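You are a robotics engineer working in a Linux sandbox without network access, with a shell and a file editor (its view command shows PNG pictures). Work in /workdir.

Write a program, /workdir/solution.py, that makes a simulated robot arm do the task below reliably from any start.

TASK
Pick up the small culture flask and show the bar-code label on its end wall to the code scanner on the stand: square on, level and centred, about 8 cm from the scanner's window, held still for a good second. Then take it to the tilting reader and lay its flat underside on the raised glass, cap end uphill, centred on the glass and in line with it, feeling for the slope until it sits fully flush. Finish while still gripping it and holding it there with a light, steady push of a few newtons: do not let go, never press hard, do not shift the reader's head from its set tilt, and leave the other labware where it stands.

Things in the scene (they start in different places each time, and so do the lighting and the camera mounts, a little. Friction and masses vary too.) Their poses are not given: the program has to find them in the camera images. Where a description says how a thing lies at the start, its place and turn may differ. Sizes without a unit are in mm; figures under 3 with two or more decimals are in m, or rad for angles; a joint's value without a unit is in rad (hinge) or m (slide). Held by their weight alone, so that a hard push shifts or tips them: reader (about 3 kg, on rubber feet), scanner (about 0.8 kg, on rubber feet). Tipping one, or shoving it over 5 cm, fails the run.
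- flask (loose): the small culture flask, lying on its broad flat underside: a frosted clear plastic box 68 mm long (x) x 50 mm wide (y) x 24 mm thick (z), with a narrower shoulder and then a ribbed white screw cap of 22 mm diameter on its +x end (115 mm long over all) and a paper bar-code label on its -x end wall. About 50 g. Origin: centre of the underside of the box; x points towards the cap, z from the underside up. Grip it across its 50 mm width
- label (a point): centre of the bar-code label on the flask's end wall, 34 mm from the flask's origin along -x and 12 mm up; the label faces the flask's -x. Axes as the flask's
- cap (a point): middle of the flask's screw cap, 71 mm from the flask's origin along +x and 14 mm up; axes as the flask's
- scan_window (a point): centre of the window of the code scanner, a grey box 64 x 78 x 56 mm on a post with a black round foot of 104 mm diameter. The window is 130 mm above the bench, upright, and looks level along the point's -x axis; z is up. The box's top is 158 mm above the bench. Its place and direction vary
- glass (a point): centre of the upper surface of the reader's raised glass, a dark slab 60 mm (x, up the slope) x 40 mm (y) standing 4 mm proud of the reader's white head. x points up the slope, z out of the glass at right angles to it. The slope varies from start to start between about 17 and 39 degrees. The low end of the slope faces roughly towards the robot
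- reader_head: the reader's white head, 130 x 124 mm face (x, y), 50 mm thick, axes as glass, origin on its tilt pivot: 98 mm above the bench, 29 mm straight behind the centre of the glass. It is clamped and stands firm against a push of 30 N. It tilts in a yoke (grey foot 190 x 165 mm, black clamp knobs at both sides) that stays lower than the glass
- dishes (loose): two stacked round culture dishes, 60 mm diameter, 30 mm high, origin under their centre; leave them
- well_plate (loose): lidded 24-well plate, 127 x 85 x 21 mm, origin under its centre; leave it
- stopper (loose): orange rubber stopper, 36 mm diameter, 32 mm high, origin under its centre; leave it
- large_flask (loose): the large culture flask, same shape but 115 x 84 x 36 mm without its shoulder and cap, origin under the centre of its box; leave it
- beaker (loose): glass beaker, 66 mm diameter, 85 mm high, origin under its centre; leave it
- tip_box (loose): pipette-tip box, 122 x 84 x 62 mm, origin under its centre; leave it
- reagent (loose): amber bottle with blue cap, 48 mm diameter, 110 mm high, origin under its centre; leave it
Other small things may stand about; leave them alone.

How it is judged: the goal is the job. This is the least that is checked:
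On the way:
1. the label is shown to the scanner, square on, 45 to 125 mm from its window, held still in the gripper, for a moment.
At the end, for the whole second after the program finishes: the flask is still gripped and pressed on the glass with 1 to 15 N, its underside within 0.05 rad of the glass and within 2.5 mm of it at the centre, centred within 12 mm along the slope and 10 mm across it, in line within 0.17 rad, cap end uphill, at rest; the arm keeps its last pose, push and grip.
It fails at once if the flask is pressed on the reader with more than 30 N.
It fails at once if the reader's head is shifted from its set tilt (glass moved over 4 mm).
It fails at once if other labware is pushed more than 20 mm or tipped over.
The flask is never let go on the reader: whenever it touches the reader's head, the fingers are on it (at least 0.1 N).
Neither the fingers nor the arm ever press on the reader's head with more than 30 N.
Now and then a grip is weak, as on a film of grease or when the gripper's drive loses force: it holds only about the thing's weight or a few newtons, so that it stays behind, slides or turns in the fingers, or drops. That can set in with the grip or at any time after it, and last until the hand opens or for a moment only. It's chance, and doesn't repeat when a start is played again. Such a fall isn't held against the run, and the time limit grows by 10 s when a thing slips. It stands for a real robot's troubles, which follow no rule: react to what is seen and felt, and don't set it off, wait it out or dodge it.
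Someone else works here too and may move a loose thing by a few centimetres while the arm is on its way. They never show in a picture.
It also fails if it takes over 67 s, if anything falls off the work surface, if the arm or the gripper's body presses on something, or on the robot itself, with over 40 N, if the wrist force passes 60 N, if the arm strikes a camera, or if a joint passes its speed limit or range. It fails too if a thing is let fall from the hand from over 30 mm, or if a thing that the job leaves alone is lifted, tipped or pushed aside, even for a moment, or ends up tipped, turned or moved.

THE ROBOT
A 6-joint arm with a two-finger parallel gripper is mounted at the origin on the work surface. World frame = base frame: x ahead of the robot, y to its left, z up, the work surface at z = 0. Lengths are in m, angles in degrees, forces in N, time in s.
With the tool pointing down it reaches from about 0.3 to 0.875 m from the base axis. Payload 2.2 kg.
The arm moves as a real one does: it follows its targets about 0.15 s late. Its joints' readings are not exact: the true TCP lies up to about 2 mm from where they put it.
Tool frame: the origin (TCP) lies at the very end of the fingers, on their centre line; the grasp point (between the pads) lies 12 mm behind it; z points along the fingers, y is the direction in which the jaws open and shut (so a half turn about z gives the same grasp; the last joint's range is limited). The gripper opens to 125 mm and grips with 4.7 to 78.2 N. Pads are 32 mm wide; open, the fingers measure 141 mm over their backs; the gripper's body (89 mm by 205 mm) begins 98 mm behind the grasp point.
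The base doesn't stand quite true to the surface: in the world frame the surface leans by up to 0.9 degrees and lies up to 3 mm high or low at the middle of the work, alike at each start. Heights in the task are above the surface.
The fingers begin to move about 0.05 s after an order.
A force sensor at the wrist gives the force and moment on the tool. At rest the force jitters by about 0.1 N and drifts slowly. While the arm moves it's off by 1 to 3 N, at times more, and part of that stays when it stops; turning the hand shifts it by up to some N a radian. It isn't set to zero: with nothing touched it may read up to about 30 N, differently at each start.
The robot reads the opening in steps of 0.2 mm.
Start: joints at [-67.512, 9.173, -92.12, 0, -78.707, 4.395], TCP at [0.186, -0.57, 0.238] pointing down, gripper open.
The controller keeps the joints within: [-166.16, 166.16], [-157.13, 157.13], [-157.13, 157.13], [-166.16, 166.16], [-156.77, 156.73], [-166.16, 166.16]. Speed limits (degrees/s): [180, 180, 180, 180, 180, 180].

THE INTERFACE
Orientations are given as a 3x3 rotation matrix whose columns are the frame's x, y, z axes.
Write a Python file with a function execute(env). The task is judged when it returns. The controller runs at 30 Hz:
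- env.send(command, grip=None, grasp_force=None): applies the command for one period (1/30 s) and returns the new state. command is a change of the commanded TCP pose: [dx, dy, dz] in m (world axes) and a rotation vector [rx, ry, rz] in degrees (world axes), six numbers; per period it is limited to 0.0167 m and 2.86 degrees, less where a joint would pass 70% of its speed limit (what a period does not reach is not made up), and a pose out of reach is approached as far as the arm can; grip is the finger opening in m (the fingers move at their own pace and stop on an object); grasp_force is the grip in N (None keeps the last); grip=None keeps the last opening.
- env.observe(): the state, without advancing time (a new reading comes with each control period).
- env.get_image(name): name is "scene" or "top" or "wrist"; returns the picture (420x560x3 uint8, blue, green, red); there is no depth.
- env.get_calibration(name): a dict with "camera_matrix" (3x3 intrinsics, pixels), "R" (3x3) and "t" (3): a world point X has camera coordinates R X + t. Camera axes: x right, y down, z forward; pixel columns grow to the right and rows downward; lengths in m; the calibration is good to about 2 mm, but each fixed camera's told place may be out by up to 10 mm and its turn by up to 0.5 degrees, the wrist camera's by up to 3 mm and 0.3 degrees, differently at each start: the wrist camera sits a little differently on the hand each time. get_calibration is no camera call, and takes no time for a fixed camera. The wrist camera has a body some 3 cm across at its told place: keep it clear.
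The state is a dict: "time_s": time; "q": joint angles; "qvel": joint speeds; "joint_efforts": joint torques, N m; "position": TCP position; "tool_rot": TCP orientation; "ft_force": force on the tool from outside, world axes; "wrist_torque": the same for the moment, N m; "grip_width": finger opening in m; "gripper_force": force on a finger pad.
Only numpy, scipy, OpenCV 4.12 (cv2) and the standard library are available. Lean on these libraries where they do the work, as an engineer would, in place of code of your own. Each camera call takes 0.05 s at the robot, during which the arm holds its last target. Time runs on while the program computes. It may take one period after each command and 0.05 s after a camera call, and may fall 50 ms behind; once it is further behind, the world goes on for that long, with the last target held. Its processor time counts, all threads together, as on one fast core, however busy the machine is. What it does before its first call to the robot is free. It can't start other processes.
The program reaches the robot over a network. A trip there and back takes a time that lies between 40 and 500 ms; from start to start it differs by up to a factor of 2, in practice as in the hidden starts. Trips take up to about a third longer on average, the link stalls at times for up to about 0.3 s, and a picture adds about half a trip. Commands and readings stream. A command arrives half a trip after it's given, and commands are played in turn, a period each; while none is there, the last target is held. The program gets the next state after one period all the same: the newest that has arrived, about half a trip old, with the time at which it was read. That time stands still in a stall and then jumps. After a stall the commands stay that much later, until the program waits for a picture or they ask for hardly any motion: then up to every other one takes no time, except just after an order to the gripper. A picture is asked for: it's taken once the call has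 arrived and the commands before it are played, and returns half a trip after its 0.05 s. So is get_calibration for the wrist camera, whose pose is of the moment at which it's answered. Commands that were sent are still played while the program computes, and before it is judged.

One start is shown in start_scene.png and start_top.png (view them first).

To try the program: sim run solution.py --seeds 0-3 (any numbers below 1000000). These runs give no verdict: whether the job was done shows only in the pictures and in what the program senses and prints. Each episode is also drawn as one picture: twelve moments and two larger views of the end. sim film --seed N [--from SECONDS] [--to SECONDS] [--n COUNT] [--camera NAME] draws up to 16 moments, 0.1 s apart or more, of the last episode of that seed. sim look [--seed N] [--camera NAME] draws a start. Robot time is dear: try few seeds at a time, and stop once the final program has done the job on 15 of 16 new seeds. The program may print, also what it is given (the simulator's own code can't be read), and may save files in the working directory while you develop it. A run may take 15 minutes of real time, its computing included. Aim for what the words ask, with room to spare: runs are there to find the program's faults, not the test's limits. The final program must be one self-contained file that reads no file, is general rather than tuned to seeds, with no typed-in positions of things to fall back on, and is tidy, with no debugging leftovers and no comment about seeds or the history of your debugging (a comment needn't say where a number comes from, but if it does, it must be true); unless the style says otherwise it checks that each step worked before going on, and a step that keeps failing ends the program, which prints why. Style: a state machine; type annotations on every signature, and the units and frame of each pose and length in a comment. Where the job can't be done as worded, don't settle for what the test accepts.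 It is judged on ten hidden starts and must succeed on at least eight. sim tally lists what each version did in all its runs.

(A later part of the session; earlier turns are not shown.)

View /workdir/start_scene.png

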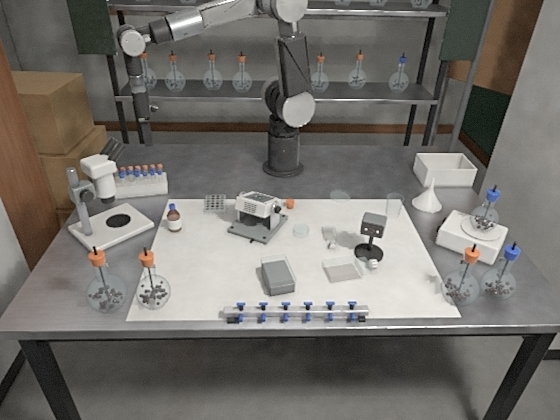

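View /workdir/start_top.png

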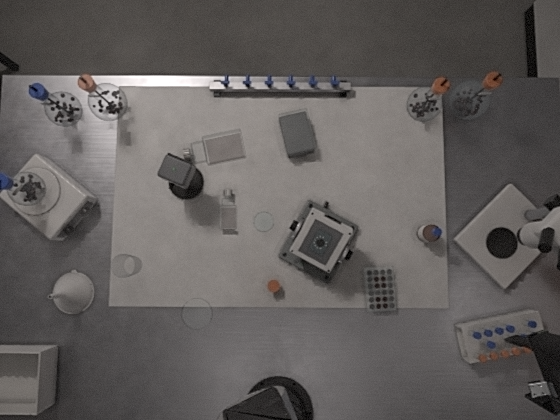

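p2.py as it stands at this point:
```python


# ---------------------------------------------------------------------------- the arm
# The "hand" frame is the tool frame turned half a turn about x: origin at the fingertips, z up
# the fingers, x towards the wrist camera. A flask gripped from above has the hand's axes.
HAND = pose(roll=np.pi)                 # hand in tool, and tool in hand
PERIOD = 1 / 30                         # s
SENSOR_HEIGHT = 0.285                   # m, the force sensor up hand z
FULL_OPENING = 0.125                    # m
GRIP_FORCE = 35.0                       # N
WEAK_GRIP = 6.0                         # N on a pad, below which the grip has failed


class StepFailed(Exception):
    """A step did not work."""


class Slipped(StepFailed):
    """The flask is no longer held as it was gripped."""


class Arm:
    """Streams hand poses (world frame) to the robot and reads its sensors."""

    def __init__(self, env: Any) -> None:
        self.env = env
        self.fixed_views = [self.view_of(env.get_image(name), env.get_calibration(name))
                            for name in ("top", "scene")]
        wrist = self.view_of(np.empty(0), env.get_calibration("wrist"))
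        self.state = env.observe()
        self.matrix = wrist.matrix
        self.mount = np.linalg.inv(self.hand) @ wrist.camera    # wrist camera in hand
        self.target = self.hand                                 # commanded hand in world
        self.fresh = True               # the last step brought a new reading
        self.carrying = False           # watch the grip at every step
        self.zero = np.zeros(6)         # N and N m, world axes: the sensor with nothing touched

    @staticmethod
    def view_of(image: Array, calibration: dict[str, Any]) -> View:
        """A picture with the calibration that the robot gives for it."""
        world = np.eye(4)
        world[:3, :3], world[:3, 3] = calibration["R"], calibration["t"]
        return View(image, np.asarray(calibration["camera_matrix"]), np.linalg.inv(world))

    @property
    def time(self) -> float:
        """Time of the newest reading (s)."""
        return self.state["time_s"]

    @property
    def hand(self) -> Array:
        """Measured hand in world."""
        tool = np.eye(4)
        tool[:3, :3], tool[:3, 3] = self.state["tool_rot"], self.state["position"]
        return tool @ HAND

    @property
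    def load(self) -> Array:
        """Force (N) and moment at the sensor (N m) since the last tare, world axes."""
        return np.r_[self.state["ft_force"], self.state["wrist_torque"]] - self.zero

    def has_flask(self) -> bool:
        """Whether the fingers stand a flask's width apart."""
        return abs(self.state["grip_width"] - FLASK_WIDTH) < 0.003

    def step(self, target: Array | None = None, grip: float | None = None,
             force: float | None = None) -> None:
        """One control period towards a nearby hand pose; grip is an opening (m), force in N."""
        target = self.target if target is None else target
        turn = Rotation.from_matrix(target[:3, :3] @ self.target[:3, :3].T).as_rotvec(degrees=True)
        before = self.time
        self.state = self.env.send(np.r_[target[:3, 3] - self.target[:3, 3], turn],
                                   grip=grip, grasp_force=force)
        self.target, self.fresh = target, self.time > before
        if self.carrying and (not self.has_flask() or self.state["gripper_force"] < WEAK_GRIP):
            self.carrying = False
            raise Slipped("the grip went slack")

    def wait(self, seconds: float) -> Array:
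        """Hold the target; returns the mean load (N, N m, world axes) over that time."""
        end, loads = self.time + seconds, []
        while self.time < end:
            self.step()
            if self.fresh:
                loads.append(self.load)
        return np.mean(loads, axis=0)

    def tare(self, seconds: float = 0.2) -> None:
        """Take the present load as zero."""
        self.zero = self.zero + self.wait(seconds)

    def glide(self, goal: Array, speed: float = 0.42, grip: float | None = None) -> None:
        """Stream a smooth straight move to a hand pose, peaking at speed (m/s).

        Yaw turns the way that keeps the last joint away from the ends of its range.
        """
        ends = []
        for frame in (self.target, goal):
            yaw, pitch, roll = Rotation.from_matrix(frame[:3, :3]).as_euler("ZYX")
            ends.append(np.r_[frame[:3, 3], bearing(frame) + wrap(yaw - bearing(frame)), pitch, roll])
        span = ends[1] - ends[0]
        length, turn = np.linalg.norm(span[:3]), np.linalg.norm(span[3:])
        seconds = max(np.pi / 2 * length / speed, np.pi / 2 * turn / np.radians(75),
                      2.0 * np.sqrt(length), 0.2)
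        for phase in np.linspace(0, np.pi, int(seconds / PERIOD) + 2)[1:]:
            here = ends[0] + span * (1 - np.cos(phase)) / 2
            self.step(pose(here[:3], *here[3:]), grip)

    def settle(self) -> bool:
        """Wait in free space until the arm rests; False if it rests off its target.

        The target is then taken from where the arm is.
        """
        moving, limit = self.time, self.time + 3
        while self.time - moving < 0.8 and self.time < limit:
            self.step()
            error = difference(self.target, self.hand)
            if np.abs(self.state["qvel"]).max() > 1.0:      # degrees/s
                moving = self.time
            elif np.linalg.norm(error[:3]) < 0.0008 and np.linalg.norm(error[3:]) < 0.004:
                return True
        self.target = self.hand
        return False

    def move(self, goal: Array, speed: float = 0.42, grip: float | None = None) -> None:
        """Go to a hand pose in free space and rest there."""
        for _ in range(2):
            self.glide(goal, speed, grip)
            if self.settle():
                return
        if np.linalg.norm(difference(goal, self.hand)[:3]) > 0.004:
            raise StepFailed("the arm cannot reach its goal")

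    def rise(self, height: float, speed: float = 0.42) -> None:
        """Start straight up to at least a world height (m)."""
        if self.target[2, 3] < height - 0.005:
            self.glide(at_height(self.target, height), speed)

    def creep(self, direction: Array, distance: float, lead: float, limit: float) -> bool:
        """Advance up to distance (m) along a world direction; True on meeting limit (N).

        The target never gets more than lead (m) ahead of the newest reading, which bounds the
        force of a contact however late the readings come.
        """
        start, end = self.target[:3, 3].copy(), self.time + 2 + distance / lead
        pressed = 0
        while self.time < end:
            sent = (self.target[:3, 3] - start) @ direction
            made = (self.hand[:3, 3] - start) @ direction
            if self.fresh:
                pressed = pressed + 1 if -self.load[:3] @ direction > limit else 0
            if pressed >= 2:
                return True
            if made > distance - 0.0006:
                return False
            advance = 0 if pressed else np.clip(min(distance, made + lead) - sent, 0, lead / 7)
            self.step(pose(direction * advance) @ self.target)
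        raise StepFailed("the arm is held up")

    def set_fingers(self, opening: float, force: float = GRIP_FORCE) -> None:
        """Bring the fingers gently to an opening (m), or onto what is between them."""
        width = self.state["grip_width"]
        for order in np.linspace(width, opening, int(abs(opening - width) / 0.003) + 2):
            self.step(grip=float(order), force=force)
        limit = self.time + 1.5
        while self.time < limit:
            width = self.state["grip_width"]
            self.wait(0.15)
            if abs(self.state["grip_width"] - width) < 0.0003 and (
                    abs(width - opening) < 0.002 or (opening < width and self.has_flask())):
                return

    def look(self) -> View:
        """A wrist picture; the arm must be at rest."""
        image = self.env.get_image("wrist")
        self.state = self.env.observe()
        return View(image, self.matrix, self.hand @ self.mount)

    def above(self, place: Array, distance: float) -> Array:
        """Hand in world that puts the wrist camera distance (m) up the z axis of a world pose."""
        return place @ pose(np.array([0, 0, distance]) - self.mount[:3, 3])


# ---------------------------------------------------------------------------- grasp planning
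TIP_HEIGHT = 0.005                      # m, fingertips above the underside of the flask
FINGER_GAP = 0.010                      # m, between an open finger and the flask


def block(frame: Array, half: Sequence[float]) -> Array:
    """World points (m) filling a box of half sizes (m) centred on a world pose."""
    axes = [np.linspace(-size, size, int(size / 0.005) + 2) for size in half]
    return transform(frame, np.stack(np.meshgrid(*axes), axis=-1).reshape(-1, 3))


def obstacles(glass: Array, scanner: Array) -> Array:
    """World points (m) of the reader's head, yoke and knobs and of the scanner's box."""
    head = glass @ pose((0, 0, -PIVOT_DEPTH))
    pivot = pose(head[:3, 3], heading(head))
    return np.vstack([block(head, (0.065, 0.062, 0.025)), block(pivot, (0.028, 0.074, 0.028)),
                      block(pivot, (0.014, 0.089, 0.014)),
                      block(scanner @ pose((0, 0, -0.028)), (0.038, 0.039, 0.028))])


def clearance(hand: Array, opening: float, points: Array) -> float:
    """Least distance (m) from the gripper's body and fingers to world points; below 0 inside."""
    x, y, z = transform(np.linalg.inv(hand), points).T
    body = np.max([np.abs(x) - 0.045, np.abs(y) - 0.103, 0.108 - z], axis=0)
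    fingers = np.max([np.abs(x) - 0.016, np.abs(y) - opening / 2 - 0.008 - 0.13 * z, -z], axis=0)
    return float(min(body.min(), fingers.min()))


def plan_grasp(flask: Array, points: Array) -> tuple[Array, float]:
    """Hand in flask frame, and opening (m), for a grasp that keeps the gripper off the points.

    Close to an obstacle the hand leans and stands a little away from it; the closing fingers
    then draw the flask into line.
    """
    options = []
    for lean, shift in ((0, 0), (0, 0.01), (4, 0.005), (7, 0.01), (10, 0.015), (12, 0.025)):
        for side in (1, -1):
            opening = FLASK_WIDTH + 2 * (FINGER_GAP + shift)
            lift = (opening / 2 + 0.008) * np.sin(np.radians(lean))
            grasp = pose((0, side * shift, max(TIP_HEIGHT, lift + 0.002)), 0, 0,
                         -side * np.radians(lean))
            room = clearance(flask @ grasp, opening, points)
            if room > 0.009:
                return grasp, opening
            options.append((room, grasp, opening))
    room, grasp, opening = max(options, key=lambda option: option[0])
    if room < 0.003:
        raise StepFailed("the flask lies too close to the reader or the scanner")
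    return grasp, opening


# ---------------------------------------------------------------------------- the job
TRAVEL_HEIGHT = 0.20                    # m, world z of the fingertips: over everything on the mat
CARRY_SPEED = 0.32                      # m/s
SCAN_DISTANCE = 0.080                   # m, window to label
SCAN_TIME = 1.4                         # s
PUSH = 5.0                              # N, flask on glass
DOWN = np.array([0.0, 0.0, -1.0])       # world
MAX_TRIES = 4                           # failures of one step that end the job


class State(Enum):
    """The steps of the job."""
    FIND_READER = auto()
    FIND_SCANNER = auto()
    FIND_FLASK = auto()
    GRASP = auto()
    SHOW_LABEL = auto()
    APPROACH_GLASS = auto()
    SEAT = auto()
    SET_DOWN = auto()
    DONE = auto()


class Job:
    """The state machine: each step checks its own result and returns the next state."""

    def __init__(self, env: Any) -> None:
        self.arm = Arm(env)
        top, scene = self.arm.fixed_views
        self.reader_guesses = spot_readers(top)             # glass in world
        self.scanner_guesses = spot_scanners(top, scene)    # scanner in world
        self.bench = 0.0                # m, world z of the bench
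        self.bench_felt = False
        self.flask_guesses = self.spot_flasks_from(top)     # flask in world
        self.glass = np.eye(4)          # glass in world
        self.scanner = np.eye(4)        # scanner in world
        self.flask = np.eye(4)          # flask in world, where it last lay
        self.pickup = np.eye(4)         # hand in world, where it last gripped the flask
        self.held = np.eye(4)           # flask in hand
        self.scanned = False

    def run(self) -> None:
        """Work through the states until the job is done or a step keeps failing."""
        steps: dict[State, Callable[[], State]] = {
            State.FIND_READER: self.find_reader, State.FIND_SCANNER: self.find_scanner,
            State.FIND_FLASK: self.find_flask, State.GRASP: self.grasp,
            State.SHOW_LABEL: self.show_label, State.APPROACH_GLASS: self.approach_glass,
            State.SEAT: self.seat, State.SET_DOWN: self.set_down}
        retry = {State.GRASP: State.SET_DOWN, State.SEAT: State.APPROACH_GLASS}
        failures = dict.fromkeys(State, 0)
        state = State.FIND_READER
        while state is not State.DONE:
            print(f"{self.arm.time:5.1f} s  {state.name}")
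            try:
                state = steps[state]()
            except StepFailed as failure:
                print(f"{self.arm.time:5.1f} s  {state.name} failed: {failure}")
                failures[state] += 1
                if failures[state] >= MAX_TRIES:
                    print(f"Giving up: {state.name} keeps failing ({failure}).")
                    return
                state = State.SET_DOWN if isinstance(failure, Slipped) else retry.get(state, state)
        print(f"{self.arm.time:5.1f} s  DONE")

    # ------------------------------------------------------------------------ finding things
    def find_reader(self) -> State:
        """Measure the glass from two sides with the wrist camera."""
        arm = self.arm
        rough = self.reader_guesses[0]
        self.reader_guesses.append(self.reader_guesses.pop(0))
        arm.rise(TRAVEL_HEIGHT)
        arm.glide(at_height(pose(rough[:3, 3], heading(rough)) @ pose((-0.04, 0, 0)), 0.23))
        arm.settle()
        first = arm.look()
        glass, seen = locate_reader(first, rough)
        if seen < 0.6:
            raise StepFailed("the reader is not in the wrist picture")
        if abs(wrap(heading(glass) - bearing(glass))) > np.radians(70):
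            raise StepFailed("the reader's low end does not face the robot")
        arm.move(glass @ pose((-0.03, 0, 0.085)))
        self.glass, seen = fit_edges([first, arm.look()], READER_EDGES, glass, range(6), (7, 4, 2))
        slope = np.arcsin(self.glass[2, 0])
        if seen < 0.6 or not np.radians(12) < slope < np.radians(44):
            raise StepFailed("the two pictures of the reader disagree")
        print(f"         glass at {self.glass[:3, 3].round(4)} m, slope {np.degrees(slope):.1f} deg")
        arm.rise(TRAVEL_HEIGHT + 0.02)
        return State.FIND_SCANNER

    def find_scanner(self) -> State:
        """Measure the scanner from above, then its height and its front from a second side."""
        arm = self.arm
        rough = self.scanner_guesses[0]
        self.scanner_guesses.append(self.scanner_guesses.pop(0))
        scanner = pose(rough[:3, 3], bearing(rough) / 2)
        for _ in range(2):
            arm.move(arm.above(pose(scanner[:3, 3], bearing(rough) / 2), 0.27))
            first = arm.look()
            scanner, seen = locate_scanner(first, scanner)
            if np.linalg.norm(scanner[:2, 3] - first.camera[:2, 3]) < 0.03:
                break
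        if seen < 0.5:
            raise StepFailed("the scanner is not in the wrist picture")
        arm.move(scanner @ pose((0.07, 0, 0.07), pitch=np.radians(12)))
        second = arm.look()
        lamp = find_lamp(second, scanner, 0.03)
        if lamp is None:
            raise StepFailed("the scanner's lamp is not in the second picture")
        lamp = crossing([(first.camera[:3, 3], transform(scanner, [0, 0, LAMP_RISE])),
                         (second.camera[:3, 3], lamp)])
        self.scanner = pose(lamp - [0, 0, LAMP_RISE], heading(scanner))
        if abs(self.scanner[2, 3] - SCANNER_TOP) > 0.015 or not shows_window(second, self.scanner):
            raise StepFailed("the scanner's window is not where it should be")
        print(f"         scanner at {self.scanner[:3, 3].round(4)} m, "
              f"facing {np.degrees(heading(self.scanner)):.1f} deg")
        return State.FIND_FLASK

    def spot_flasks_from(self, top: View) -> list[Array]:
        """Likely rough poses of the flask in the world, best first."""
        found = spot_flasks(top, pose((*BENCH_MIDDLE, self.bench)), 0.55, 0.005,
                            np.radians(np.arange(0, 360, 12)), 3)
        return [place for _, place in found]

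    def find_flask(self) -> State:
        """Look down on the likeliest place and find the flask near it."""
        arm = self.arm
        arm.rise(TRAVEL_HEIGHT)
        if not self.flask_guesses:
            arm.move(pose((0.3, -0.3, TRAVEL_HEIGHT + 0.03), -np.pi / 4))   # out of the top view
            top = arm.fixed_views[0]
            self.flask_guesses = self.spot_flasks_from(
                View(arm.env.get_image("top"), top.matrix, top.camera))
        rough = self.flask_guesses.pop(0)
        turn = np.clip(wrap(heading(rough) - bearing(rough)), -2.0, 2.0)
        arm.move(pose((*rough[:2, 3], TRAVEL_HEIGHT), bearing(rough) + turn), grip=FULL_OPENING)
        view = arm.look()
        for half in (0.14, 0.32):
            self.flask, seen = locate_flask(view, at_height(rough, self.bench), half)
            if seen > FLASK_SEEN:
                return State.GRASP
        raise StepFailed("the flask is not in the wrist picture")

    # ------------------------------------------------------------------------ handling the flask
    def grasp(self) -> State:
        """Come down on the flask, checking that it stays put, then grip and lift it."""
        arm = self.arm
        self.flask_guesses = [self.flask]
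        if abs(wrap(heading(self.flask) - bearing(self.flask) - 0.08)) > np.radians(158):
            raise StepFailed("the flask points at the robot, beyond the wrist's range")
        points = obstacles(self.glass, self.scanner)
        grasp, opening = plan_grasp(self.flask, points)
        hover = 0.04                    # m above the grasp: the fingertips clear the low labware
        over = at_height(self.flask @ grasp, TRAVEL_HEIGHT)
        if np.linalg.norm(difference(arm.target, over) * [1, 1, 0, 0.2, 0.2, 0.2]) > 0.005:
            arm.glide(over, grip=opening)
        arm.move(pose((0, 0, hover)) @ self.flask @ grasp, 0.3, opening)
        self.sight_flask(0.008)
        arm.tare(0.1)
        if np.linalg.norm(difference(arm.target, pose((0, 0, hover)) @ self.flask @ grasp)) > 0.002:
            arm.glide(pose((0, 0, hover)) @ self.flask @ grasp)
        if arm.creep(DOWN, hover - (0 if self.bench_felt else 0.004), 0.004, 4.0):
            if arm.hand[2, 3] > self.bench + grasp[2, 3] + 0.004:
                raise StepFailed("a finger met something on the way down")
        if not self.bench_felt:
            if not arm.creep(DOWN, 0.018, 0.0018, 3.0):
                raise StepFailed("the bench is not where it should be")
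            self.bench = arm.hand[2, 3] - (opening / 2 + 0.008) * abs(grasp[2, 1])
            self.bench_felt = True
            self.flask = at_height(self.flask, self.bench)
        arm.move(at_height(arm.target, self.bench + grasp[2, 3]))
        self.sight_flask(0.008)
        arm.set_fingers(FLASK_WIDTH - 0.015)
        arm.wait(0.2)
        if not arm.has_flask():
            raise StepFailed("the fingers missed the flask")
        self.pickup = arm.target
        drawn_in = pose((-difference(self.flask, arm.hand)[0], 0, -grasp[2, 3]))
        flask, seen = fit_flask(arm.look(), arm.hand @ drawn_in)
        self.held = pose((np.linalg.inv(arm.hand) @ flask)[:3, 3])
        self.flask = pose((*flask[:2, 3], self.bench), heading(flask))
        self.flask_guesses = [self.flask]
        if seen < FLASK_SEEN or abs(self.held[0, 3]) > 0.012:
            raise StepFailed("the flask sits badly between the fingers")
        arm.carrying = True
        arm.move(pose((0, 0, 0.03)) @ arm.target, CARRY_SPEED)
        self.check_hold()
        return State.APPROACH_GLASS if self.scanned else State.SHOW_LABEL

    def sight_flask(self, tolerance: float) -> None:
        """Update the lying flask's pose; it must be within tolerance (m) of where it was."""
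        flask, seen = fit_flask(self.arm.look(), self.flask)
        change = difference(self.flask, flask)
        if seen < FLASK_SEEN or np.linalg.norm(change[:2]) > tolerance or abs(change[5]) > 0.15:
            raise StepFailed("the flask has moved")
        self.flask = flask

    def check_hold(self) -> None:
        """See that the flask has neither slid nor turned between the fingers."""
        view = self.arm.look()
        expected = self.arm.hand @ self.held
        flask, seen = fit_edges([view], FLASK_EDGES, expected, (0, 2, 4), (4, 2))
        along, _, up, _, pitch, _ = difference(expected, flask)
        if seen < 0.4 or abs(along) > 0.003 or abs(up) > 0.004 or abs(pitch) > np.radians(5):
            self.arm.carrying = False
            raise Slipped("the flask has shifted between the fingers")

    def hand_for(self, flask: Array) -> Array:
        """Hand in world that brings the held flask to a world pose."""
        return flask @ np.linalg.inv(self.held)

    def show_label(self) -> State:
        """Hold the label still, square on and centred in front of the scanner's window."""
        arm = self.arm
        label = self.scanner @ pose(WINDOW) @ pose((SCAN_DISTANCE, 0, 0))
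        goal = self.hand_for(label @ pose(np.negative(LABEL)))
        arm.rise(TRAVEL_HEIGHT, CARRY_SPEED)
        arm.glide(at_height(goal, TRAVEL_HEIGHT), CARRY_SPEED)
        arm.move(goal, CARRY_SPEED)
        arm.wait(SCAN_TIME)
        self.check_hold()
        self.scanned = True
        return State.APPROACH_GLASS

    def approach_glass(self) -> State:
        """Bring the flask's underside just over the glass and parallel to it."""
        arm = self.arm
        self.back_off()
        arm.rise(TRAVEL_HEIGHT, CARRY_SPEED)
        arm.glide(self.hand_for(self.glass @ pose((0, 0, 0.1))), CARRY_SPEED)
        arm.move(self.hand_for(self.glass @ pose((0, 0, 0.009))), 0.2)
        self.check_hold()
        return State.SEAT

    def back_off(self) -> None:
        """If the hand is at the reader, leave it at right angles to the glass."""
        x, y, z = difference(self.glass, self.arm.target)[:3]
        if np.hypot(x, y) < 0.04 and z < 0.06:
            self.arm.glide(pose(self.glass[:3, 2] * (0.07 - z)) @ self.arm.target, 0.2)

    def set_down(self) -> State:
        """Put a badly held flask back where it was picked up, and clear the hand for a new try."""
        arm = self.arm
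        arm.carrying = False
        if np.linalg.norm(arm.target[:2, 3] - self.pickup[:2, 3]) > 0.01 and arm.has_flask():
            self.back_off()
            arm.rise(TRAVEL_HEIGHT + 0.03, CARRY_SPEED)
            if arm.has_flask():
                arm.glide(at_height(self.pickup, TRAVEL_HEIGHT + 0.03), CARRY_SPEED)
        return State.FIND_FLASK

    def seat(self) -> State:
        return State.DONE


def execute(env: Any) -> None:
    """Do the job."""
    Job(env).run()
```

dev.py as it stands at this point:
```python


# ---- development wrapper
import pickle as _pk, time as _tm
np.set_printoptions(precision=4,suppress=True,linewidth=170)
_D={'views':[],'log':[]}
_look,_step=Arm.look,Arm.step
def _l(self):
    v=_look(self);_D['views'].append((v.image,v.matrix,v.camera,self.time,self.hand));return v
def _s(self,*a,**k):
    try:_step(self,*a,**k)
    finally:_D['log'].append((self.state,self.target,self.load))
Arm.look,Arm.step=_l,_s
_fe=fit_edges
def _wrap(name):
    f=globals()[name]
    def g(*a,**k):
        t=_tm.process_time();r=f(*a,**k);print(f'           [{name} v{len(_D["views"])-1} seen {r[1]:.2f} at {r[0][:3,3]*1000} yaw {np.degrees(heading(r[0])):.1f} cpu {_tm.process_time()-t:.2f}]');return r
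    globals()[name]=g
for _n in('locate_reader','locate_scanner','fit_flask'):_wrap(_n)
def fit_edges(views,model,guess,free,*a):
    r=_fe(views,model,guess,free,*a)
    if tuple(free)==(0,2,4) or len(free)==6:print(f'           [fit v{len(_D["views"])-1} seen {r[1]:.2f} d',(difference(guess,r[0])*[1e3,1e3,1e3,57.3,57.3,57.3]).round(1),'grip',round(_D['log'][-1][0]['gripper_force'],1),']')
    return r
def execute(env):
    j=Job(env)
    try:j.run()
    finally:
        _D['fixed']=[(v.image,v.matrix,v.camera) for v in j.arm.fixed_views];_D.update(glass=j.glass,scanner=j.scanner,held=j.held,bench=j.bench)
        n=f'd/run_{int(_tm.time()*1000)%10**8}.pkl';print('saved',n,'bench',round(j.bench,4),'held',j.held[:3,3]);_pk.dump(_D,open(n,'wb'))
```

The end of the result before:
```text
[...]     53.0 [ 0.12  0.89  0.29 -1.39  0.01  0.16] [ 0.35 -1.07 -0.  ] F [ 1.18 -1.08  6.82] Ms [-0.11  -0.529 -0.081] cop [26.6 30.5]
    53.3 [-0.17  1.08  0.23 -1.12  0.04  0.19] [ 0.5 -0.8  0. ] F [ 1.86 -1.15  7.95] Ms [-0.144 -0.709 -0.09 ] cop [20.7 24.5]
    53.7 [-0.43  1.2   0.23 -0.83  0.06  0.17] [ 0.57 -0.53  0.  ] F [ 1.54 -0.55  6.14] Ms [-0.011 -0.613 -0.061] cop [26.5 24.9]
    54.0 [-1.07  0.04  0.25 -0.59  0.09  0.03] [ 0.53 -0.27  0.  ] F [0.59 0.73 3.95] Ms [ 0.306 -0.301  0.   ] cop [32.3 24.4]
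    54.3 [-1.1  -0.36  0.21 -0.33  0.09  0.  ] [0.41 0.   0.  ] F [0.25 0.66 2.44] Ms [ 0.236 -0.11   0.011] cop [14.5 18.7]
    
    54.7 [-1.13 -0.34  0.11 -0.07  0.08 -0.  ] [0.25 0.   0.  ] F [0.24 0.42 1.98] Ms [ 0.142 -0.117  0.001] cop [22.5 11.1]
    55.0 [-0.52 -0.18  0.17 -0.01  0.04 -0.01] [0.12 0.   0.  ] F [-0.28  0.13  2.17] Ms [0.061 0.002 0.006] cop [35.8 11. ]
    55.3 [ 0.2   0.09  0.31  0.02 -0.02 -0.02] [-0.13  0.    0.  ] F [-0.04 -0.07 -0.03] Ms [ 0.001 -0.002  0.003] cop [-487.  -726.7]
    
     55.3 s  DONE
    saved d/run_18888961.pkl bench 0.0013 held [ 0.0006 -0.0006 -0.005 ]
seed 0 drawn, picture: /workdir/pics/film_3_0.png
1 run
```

```bash
cd /workdir; python3 - <<'E'
s=open('p2.py').read()
def rep(a,b):
    global s
    assert s.count(a)==1,(a,s.count(a))
    s=s.replace(a,b)
def between(a,b,new):
    global s
    i=s.index(a);j=s.index(b,i);s=s[:i]+new+s[j:]
rep("WEAK_GRIP = 6.0                         # N on a pad, below which the grip has failed","WEAK_GRIP = 0.5 * GRIP_FORCE            # N on a pad, below which the grip has failed")
between("    def creep(","    def set_fingers",'''    def creep(self, direction: Array, distance: float, lead: float, limit: float) -> bool:
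        """Advance up to distance (m) along a world direction; True on meeting limit (N).

        The target never gets more than lead (m) ahead of the newest reading, which bounds the
        force of a contact however late the readings come. On contact that lead is taken back.
        """
        start, end = self.target[:3, 3].copy(), self.time + 2 + distance / lead
        pressed = 0
        while self.time < end:
            sent = (self.target[:3, 3] - start) @ direction
            made = (self.hand[:3, 3] - start) @ direction
            if self.fresh:
                pressed = pressed + 1 if -self.load[:3] @ direction > limit else 0
            if pressed >= 2:
                self.step(pose(direction * min(made + 0.0001 - sent, 0)) @ self.target)
                return True
            if sent > distance - 1e-6 and made > distance - max(lead / 2, 0.0007):
                return False
            advance = 0 if pressed else np.clip(min(distance, made + lead) - sent, 0, lead / 7)
            self.step(pose(direction * advance) @ self.target)
        raise StepFailed("the arm is held up")

''')
rep("    GRASP = auto()\n","    REACH = auto()\n    GRIP = auto()\n")
rep('''            State.FIND_FLASK: self.find_flask, State.GRASP: self.grasp,
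''','''            State.FIND_FLASK: self.find_flask, State.REACH: self.reach, State.GRIP: self.grip,
''')
rep("retry = {State.GRASP: State.SET_DOWN, State.SEAT: State.APPROACH_GLASS}","""retry = {State.REACH: State.FIND_FLASK, State.GRIP: State.SET_DOWN,
                 State.SEAT: State.APPROACH_GLASS}""")
rep("return State.GRASP","return State.REACH")
rep('''        self.pickup = np.eye(4)         # hand in world, where it last gripped the flask
''','''        self.pickup = np.eye(4)         # hand in world, where it grips the flask
        self.opening = FULL_OPENING     # m, the fingers before that grip
''')
between("    def grasp(self)","    def check_hold",'''    def reach(self) -> State:
        """Bring the open fingers down around the flask, checking that it stays put."""
        arm = self.arm
        self.flask_guesses = [self.flask]
        if abs(wrap(heading(self.flask) - bearing(self.flask))) > WRIST_RANGE:
            raise StepFailed("the flask points at the robot, beyond the wrist's range")
        grasp, self.opening = plan_grasp(self.flask, obstacles(self.glass, self.scanner))
        hover = pose((0, 0, 0.034))     # over the grasp: the fingertips clear the low labware
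        over = at_height(self.flask @ grasp, TRAVEL_HEIGHT)
        if np.linalg.norm(difference(arm.target, over) * [1, 1, 1, 0.1, 0.1, 0.1]) > 0.02:
            arm.glide(over, grip=self.opening)
        arm.move(hover @ self.flask @ grasp, 0.3, self.opening)
        self.sight_flask(0.005)
        arm.tare(0.1)
        arm.glide(hover @ self.flask @ grasp)
        if arm.creep(DOWN, hover[2, 3] - (0 if self.bench_felt else 0.002), 0.004, 4.0):
            if arm.hand[2, 3] > self.bench + grasp[2, 3] + 0.004:
                raise StepFailed("a finger met something on the way down")
        if not self.bench_felt:
            if not arm.creep(DOWN, 0.018, 0.0015, 3.0):
                raise StepFailed("the bench is not where it should be")
            self.bench = arm.hand[2, 3] - (self.opening / 2 + 0.004) * abs(grasp[2, 1])
            self.bench_felt = True
            self.flask = at_height(self.flask, self.bench)
        self.pickup = at_height(arm.target, self.bench + grasp[2, 3])
        arm.move(self.pickup)
        self.sight_flask(0.005)
        return State.GRIP

    def sight_flask(self, tolerance: float) -> None:
        """Update the lying flask's pose; it must be within tolerance (m) of where it was."""
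        flask, seen = fit_flask(self.arm.look(), self.flask)
        change = difference(self.flask, flask)
        if seen < FLASK_SEEN or np.linalg.norm(change[:2]) > tolerance or abs(change[5]) > 0.12:
            raise StepFailed("the flask has moved")
        self.flask = flask

    def grip(self) -> State:
        """Close the fingers, measure how the flask sits between them, and lift it."""
        arm = self.arm
        arm.set_fingers(FLASK_WIDTH - 0.015)
        if not arm.has_flask():
            raise StepFailed("the fingers missed the flask")
        view = arm.look()
        along = difference(arm.hand, self.flask)[0]
        lean = abs(arm.hand[2, 1])      # a leaning hand rolls the flask onto one edge
        depth = arm.hand[2, 3] - self.bench - lean * FLASK_WIDTH / 2
        flask, seen = fit_flask(view, arm.hand @ pose((along, 0, -depth)))
        self.held = pose(difference(arm.hand, flask)[:3])
        self.flask = pose((*flask[:2, 3], self.bench), heading(flask))
        self.flask_guesses = [self.flask]
        if seen < FLASK_SEEN or abs(self.held[0, 3]) > 0.012:
            raise StepFailed("the flask sits badly between the fingers")
        arm.carrying = True
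        arm.move(pose((0, 0, 0.025)) @ arm.target, CARRY_SPEED)
        self.check_hold()
        return State.APPROACH_GLASS if self.scanned else State.SHOW_LABEL

''')
between("    def check_hold","    def hand_for",'''    def hold_is_true(self) -> bool:
        """Whether the wrist camera sees the flask between the fingers as it was gripped."""
        view = self.arm.look()
        expected = self.arm.hand @ self.held
        flask, seen = fit_edges([view], FLASK_EDGES, expected, (0, 2, 4), (4, 2))
        along, _, up, _, pitch, _ = np.abs(difference(expected, flask))
        return seen > 0.35 and along < 0.003 and up < 0.004 and pitch < np.radians(5)

    def check_hold(self) -> None:
        """Fail if the flask has slid or turned between the fingers."""
        if not self.hold_is_true():
            raise Slipped("the flask has shifted between the fingers")

''')
rep("(0, 0, 0.009)","(0, 0, STANDOFF)")
rep("DOWN = np","STANDOFF = 0.008                        # m, flask over glass before feeling for it\nGLASS_HALF = np.array([0.030, 0.020])   # m, glass x and y\nWRIST_RANGE = np.radians(155)           # rad, hand yaw either side of its bearing\nDOWN = np")
between("    def set_down","def execute",'''    def seat(self) -> State:
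        """Touch the glass, then feel for its slope until the flask lies flush under a light push."""
        arm, normal = self.arm, self.glass[:3, 2]
        arm.tare(0.4)
        if not (arm.creep(-normal, STANDOFF - 0.003, 0.0011, 1.5)
                or arm.creep(-normal, 0.009, 0.0006, 1.2)):
            self.check_hold()
            raise StepFailed("the glass is not where it should be")
        end = arm.time + 12
        while arm.time < end:
            self.rock(end)
            before = self.contact(arm.wait(0.4))
            self.check_hold()
            after = self.contact(arm.wait(0.4))
            if is_flush(*before, 1.5) and is_flush(*after, 1.5) and abs(after[0] - before[0]) < 0.8:
                offset = difference(self.glass, arm.hand @ self.held)
                if np.abs(offset[:3]).max() > 0.006:
                    raise StepFailed("the flask is off the middle of the glass")
                print(f"         push {after[0]:.1f} N at {(after[1] * 1000).round(1)} mm, "
                      f"felt tilt {np.degrees(offset[3:5]).round(1)} deg off the seen one")
                return State.DONE
        raise StepFailed("the flask will not lie flush")

    def contact(self, load: Array) -> tuple[float, Array]:
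        """Push on the underside (N) and its centre (m, flask x and y) for a load in world axes."""
        axes = self.arm.hand[:3, :3]
        force = load[:3] @ axes
        moment = load[3:] @ axes + np.cross([0, 0, SENSOR_HEIGHT] - self.held[:3, 3], force)
        return float(force[2]), np.array([-moment[1], moment[0]]) / max(force[2], 1.0)

    def rock(self, end: float) -> None:
        """Keep up the push and tip the flask about its touching edge until it bears in the middle.

        Gives up at the time end (s).
        """
        arm = self.arm
        load, rates = arm.load, np.full(2, np.radians(0.6))     # rad/s with the push on an edge
        side, sunk, good = np.zeros(2), 0.0, 0
        while good < 6 and arm.time < end:
            if not arm.fresh:
                arm.step()
                continue
            load = load + 0.3 * (arm.load - load)
            push, centre = self.contact(load)
            good = good + 1 if is_flush(push, centre, 1.0) else 0
            share = np.clip(centre / GLASS_HALF, -1, 1) * (push > 2)
            crossed = (share * side < 0) & (np.abs(share) > 0.4)
            side = np.where(np.abs(share) > 0.4, np.sign(share), side)
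            rates *= np.where(crossed, 0.5, np.where(np.abs(share) > 0.8, 1.008, 1))
            tip = np.clip(rates, np.radians(0.2), np.radians(1.5)) * PERIOD * share * (np.abs(share) > 0.2)
            sink = np.clip(2.5e-6 * (PUSH - push), -1e-4, 1e-4)
            sunk += sink
            if sunk > 0.0015:
                raise Slipped("the flask gives way between the fingers")
            edge = pose((*share * GLASS_HALF, 0))
            flask = nudged(arm.target @ self.held @ edge, np.array([0, 0, -sink, tip[1], -tip[0], 0]))
            arm.step(self.hand_for(flask @ np.linalg.inv(edge)))

    def set_down(self) -> State:
        """Put a badly held flask back where it was picked up, and open the hand for a new grip."""
        arm = self.arm
        arm.carrying = False
        lost_at = at_height(arm.hand, self.bench)
        if np.linalg.norm(arm.target[:2, 3] - self.pickup[:2, 3]) > 0.01:
            self.back_off()
            height = TRAVEL_HEIGHT + 0.03       # room for a flask that hangs cap down
            arm.rise(height, CARRY_SPEED)
            for goal in (at_height(self.pickup, height), pose((0, 0, 0.075)) @ self.pickup):
                if arm.has_flask():
                    lost_at = at_height(between(arm.target, goal), self.bench)
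                    arm.glide(goal, CARRY_SPEED)
        arm.settle()
        if not arm.has_flask():
            arm.set_fingers(self.opening)
            self.flask_guesses = [lost_at]
            return State.FIND_FLASK
        if arm.target[2, 3] > self.pickup[2, 3] + 0.015 and self.hold_is_true():
            arm.move(pose((0, 0, 0.01)) @ self.pickup, 0.2)
        arm.tare(0.1)
        if arm.creep(DOWN, arm.target[2, 3] - self.pickup[2, 3], 0.003, 3.0):
            arm.step(force=5.0)         # a loose grip lets the bench turn the flask flat
            arm.creep(DOWN, arm.target[2, 3] - self.pickup[2, 3], 0.003, 10.0)
        arm.set_fingers(self.opening)
        if arm.target[2, 3] > self.pickup[2, 3] + 0.003:
            return State.FIND_FLASK
        arm.move(self.pickup)
        self.flask, seen = fit_flask(arm.look(), self.flask)
        x, y = difference(self.pickup, self.flask)[:2]
        return State.GRIP if seen > FLASK_SEEN and np.hypot(x, y) < 0.008 else State.FIND_FLASK


''')
rep('''class State(Enum):''','''def is_flush(push: float, centre: Array, slack: float) -> bool:
    """Whether a push (N) is light and its centre (m, flask frame) well inside the glass's edges."""
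    return abs(push - PUSH) < 1.3 * slack and bool(np.all(np.abs(centre) < 0.4 * slack * GLASS_HALF))


class State(Enum):''')
rep("lost_at = at_height(between(arm.target, goal), self.bench)","lost_at = pose((*(arm.target + goal)[:2, 3] / 2, self.bench), heading(goal))")
rep("lost_at = at_height(arm.hand, self.bench)","lost_at = pose((*arm.hand[:2, 3], self.bench), heading(arm.hand))")
rep("            self.carrying = False\n            raise Slipped","            raise Slipped")
open('p2.py','w').write(s)
E
cat p1.py p2.py dev.py > t.py; sim run t.py --seeds 1-3
```

```text
seed 1: stopped at 67.00 s: out of time (67.0 s, 0.53 s of it while the program computed)
  peaks (forces smoothed over 0.04 s; joint_speed as a share of its limit): {'wrist_N': 9.65, 'joint_speed': 0.49}
  printed:
      0.4 s  FIND_READER
               [locate_reader v0 seen 0.99 at [485.1468 -93.4125 127.8266] yaw -23.7 cpu 0.30]
               [fit v1 seen 0.84 d [-0.   0.6 -0.1  1.2 -0.1 -0.3] grip 0.0 ]
             glass at [ 0.4854 -0.0929  0.1277] m, slope 23.5 deg
      5.9 s  FIND_SCANNER
               [locate_scanner v2 seen 0.86 at [515.1178 481.0877 158.    ] yaw -23.8 cpu 0.06]
               [locate_scanner v3 seen 0.88 at [515.0786 480.7415 158.    ] yaw -23.8 cpu 0.04]
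             scanner at [0.5154 0.4816 0.1584] m, facing -23.8 deg
     11.4 s  FIND_FLASK
               [fit_flask v5 seen 0.70 at [515.7157 124.4988   0.    ] yaw -38.5 cpu 0.06]
     13.4 s  REACH
               [fit_flask v6 seen 0.84 at [516.1976 124.585    0.    ] yaw -38.5 cpu 0.07]
               [fit_flask v7 seen 0.73 at [516.8622 124.4579   1.6642] yaw -38.5 cpu 0.07]
     19.8 s  GRIP
               [fit_flask v8 seen 0.75 at [518.1642 125.9776   1.6645] yaw -38.7 cpu 0.08]
               [fit v9 seen 0.94 d [ 0.4  0.   1.4 -0.  -1.9 -0. ] grip 35.0 ]
     21.4 s  SHOW_LABEL
               [fit v10 seen 0.92 d [ 0.1 -0.  -0.  -0.  -1.   0. ] grip 35.0 ]
     26.4 s  APPROACH_GLASS
               [fit v11 seen 0.71 d [ 0.2  0.   1.3 -0.  -2.  -0. ] grip 35.0 ]
     30.9 s  SEAT
               [fit v12 seen 0.59 d [ 0.1 -0.   0.9 -0.  -1.7  0. ] grip 35.0 ]
     47.7 s  SEAT failed: the flask will not lie flush
     47.7 s  APPROACH_GLASS
               [fit v13 seen 0.74 d [ 0.2  0.   1.3 -0.  -1.9 -0. ] grip 35.0 ]
     50.2 s  SEAT
               [fit v14 seen 0.68 d [ 0.2 -0.   1.3  0.  -2.1 -0. ] grip 35.0 ]
               [fit v15 seen 0.58 d [ 0.1 -0.   1.  -0.  -1.8  0. ] grip 35.0 ]
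               [fit v16 seen 0.49 d [ 3.5 -0.  10.4  0.  -7.9 -0. ] grip 35.0 ]
     63.8 s  SEAT failed: the flask has shifted between the fingers
     63.8 s  SET_DOWN
    saved d/run_19175576.pkl bench 0.0017 held [ 0.0007  0.0024 -0.005 ]
seed 2: stopped at 67.00 s: out of time (67.0 s, 0.52 s of it while the program computed)
  peaks (forces smoothed over 0.04 s; joint_speed as a share of its limit): {'wrist_N': 10.94, 'joint_speed': 0.51}; upsets: ['flask was moved 19 mm at 13.1 s']
  printed:
      0.6 s  FIND_READER
               [locate_reader v0 seen 1.00 at [ 595.9785 -340.7639  124.4273] yaw -41.2 cpu 0.30]
               [fit v1 seen 0.73 d [-0.4  1.3 -0.8 -0.8  0.1  0.1] grip 0.0 ]
             glass at [ 0.5968 -0.3398  0.1236] m, slope 29.7 deg
      6.2 s  FIND_SCANNER
               [locate_scanner v2 seen 0.76 at [547.6145 407.4521 158.    ] yaw -32.2 cpu 0.04]
             scanner at [0.5482 0.4085 0.1608] m, facing -32.2 deg
     11.3 s  FIND_FLASK
               [fit_flask v4 seen 0.70 at [609.2013  -7.2205   0.    ] yaw -59.1 cpu 0.06]
     13.7 s  REACH
               [fit_flask v5 seen 0.81 at [609.8845  -7.2395   0.    ] yaw -59.2 cpu 0.08]
               [fit_flask v6 seen 0.77 at [610.5078  -7.2071   1.1536] yaw -59.1 cpu 0.07]
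     21.5 s  GRIP
               [fit_flask v7 seen 0.71 at [609.7676  -7.5665   1.1542] yaw -59.1 cpu 0.07]
               [fit v8 seen 0.93 d [ 0.6  0.   0.1  0.  -1.9  0. ] grip 35.0 ]
     23.5 s  SHOW_LABEL
               [fit v9 seen 0.97 d [ 0.5  0.  -0.8  0.  -1.3  0. ] grip 35.0 ]
     28.8 s  APPROACH_GLASS
               [fit v10 seen 0.74 d [ 0.4  0.  -0.2 -0.  -1.3  0. ] grip 35.0 ]
     33.9 s  SEAT
               [fit v11 seen 0.61 d [ 0.2  0.  -0.9  0.  -1.2  0. ] grip 35.0 ]
     50.4 s  SEAT failed: the flask will not lie flush
     50.4 s  APPROACH_GLASS
               [fit v12 seen 0.76 d [ 0.3 -0.  -0.3 -0.  -1.3 -0. ] grip 35.0 ]
     52.9 s  SEAT
               [fit v13 seen 0.59 d [ 0.2  0.  -0.8 -0.  -1.2 -0. ] grip 35.0 ]
               [fit v14 seen 0.56 d [ 0.1  0.  -0.8 -0.  -1.   0. ] grip 35.0 ]
    saved d/run_19175831.pkl bench 0.0012 held [ 0.0004 -0.0003 -0.005 ]
seed 3: ran (28.57 s, 0.72 s of it while the program computed)
  peaks (forces smoothed over 0.04 s; joint_speed as a share of its limit): {'wrist_N': 7.61, 'joint_speed': 0.42}; upsets: ['flask was moved 25 mm at 6.7 s']
  printed:
      0.4 s  FIND_READER
               [locate_reader v0 seen 1.00 at [ 594.5512 -332.0825  128.1856] yaw -31.3 cpu 0.31]
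               [fit v1 seen 1.00 d [-0.4  0.3 -0.9 -0.9  0.3  0.1] grip 0.0 ]
             glass at [ 0.5946 -0.3318  0.1272] m, slope 18.3 deg
      5.5 s  FIND_SCANNER
               [locate_scanner v2 seen 0.81 at [538.0459 399.1703 158.    ] yaw -18.9 cpu 0.06]
             scanner at [0.5381 0.3993 0.1597] m, facing -18.9 deg
     10.2 s  FIND_FLASK
               [fit_flask v4 seen 0.38 at [624.3101 113.2125   0.    ] yaw -57.8 cpu 0.07]
               [fit_flask v4 seen 0.48 at [626.5991 110.9474   0.    ] yaw 126.1 cpu 0.08]
               [fit_flask v4 seen 0.39 at [619.128  121.1851   0.    ] yaw 126.1 cpu 0.06]
               [fit_flask v4 seen 0.53 at [619.2582 121.0043   0.    ] yaw -54.0 cpu 0.08]
               [fit_flask v4 seen 0.25 at [706.4437 221.3263   0.    ] yaw -74.8 cpu 0.06]
               [fit_flask v4 seen 0.31 at [705.5704 223.0921   0.    ] yaw 110.5 cpu 0.07]
     12.2 s  REACH
               [fit_flask v5 seen 0.56 at [620.3735 119.5441   0.    ] yaw -54.1 cpu 0.08]
               [fit_flask v6 seen 0.48 at [620.4937 119.2474   0.9922] yaw -53.9 cpu 0.08]
     19.7 s  GRIP
               [fit_flask v7 seen 0.40 at [620.4686 119.2968   0.9953] yaw -54.0 cpu 0.05]
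     20.6 s  GRIP failed: the flask sits badly between the fingers
     20.6 s  SET_DOWN
               [fit_flask v8 seen 0.59 at [620.4194 119.2985   0.9922] yaw -53.9 cpu 0.07]
     22.0 s  GRIP
               [fit_flask v9 seen 0.40 at [620.4974 119.286    0.9931] yaw -54.2 cpu 0.08]
     22.9 s  GRIP failed: the flask sits badly between the fingers
     22.9 s  SET_DOWN
               [fit_flask v10 seen 0.48 at [620.4882 119.2732   0.9922] yaw -54.1 cpu 0.09]
     24.3 s  GRIP
               [fit_flask v11 seen 0.45 at [620.4412 119.2733   0.9945] yaw -54.1 cpu 0.08]
     25.1 s  GRIP failed: the flask sits badly between the fingers
     25.1 s  SET_DOWN
               [fit_flask v12 seen 0.51 at [620.4064 119.2366   0.9922] yaw -54.1 cpu 0.07]
     26.4 s  GRIP
               [fit_flask v13 seen 0.41 at [620.4501 119.29     0.9948] yaw -54.1 cpu 0.08]
     27.2 s  GRIP failed: the flask sits badly between the fingers
    Giving up: GRIP keeps failing (the flask sits badly between the fingers).
    saved d/run_19097845.pkl bench 0.001 held [ 0.0003 -0.0001 -0.005 ]
seed 1 drawn, picture: /workdir/pics/film_6_1.png
seed 2 drawn, picture: /workdir/pics/film_6_2.png
seed 3 drawn, picture: /workdir/pics/film_6_3.png
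3 run
```

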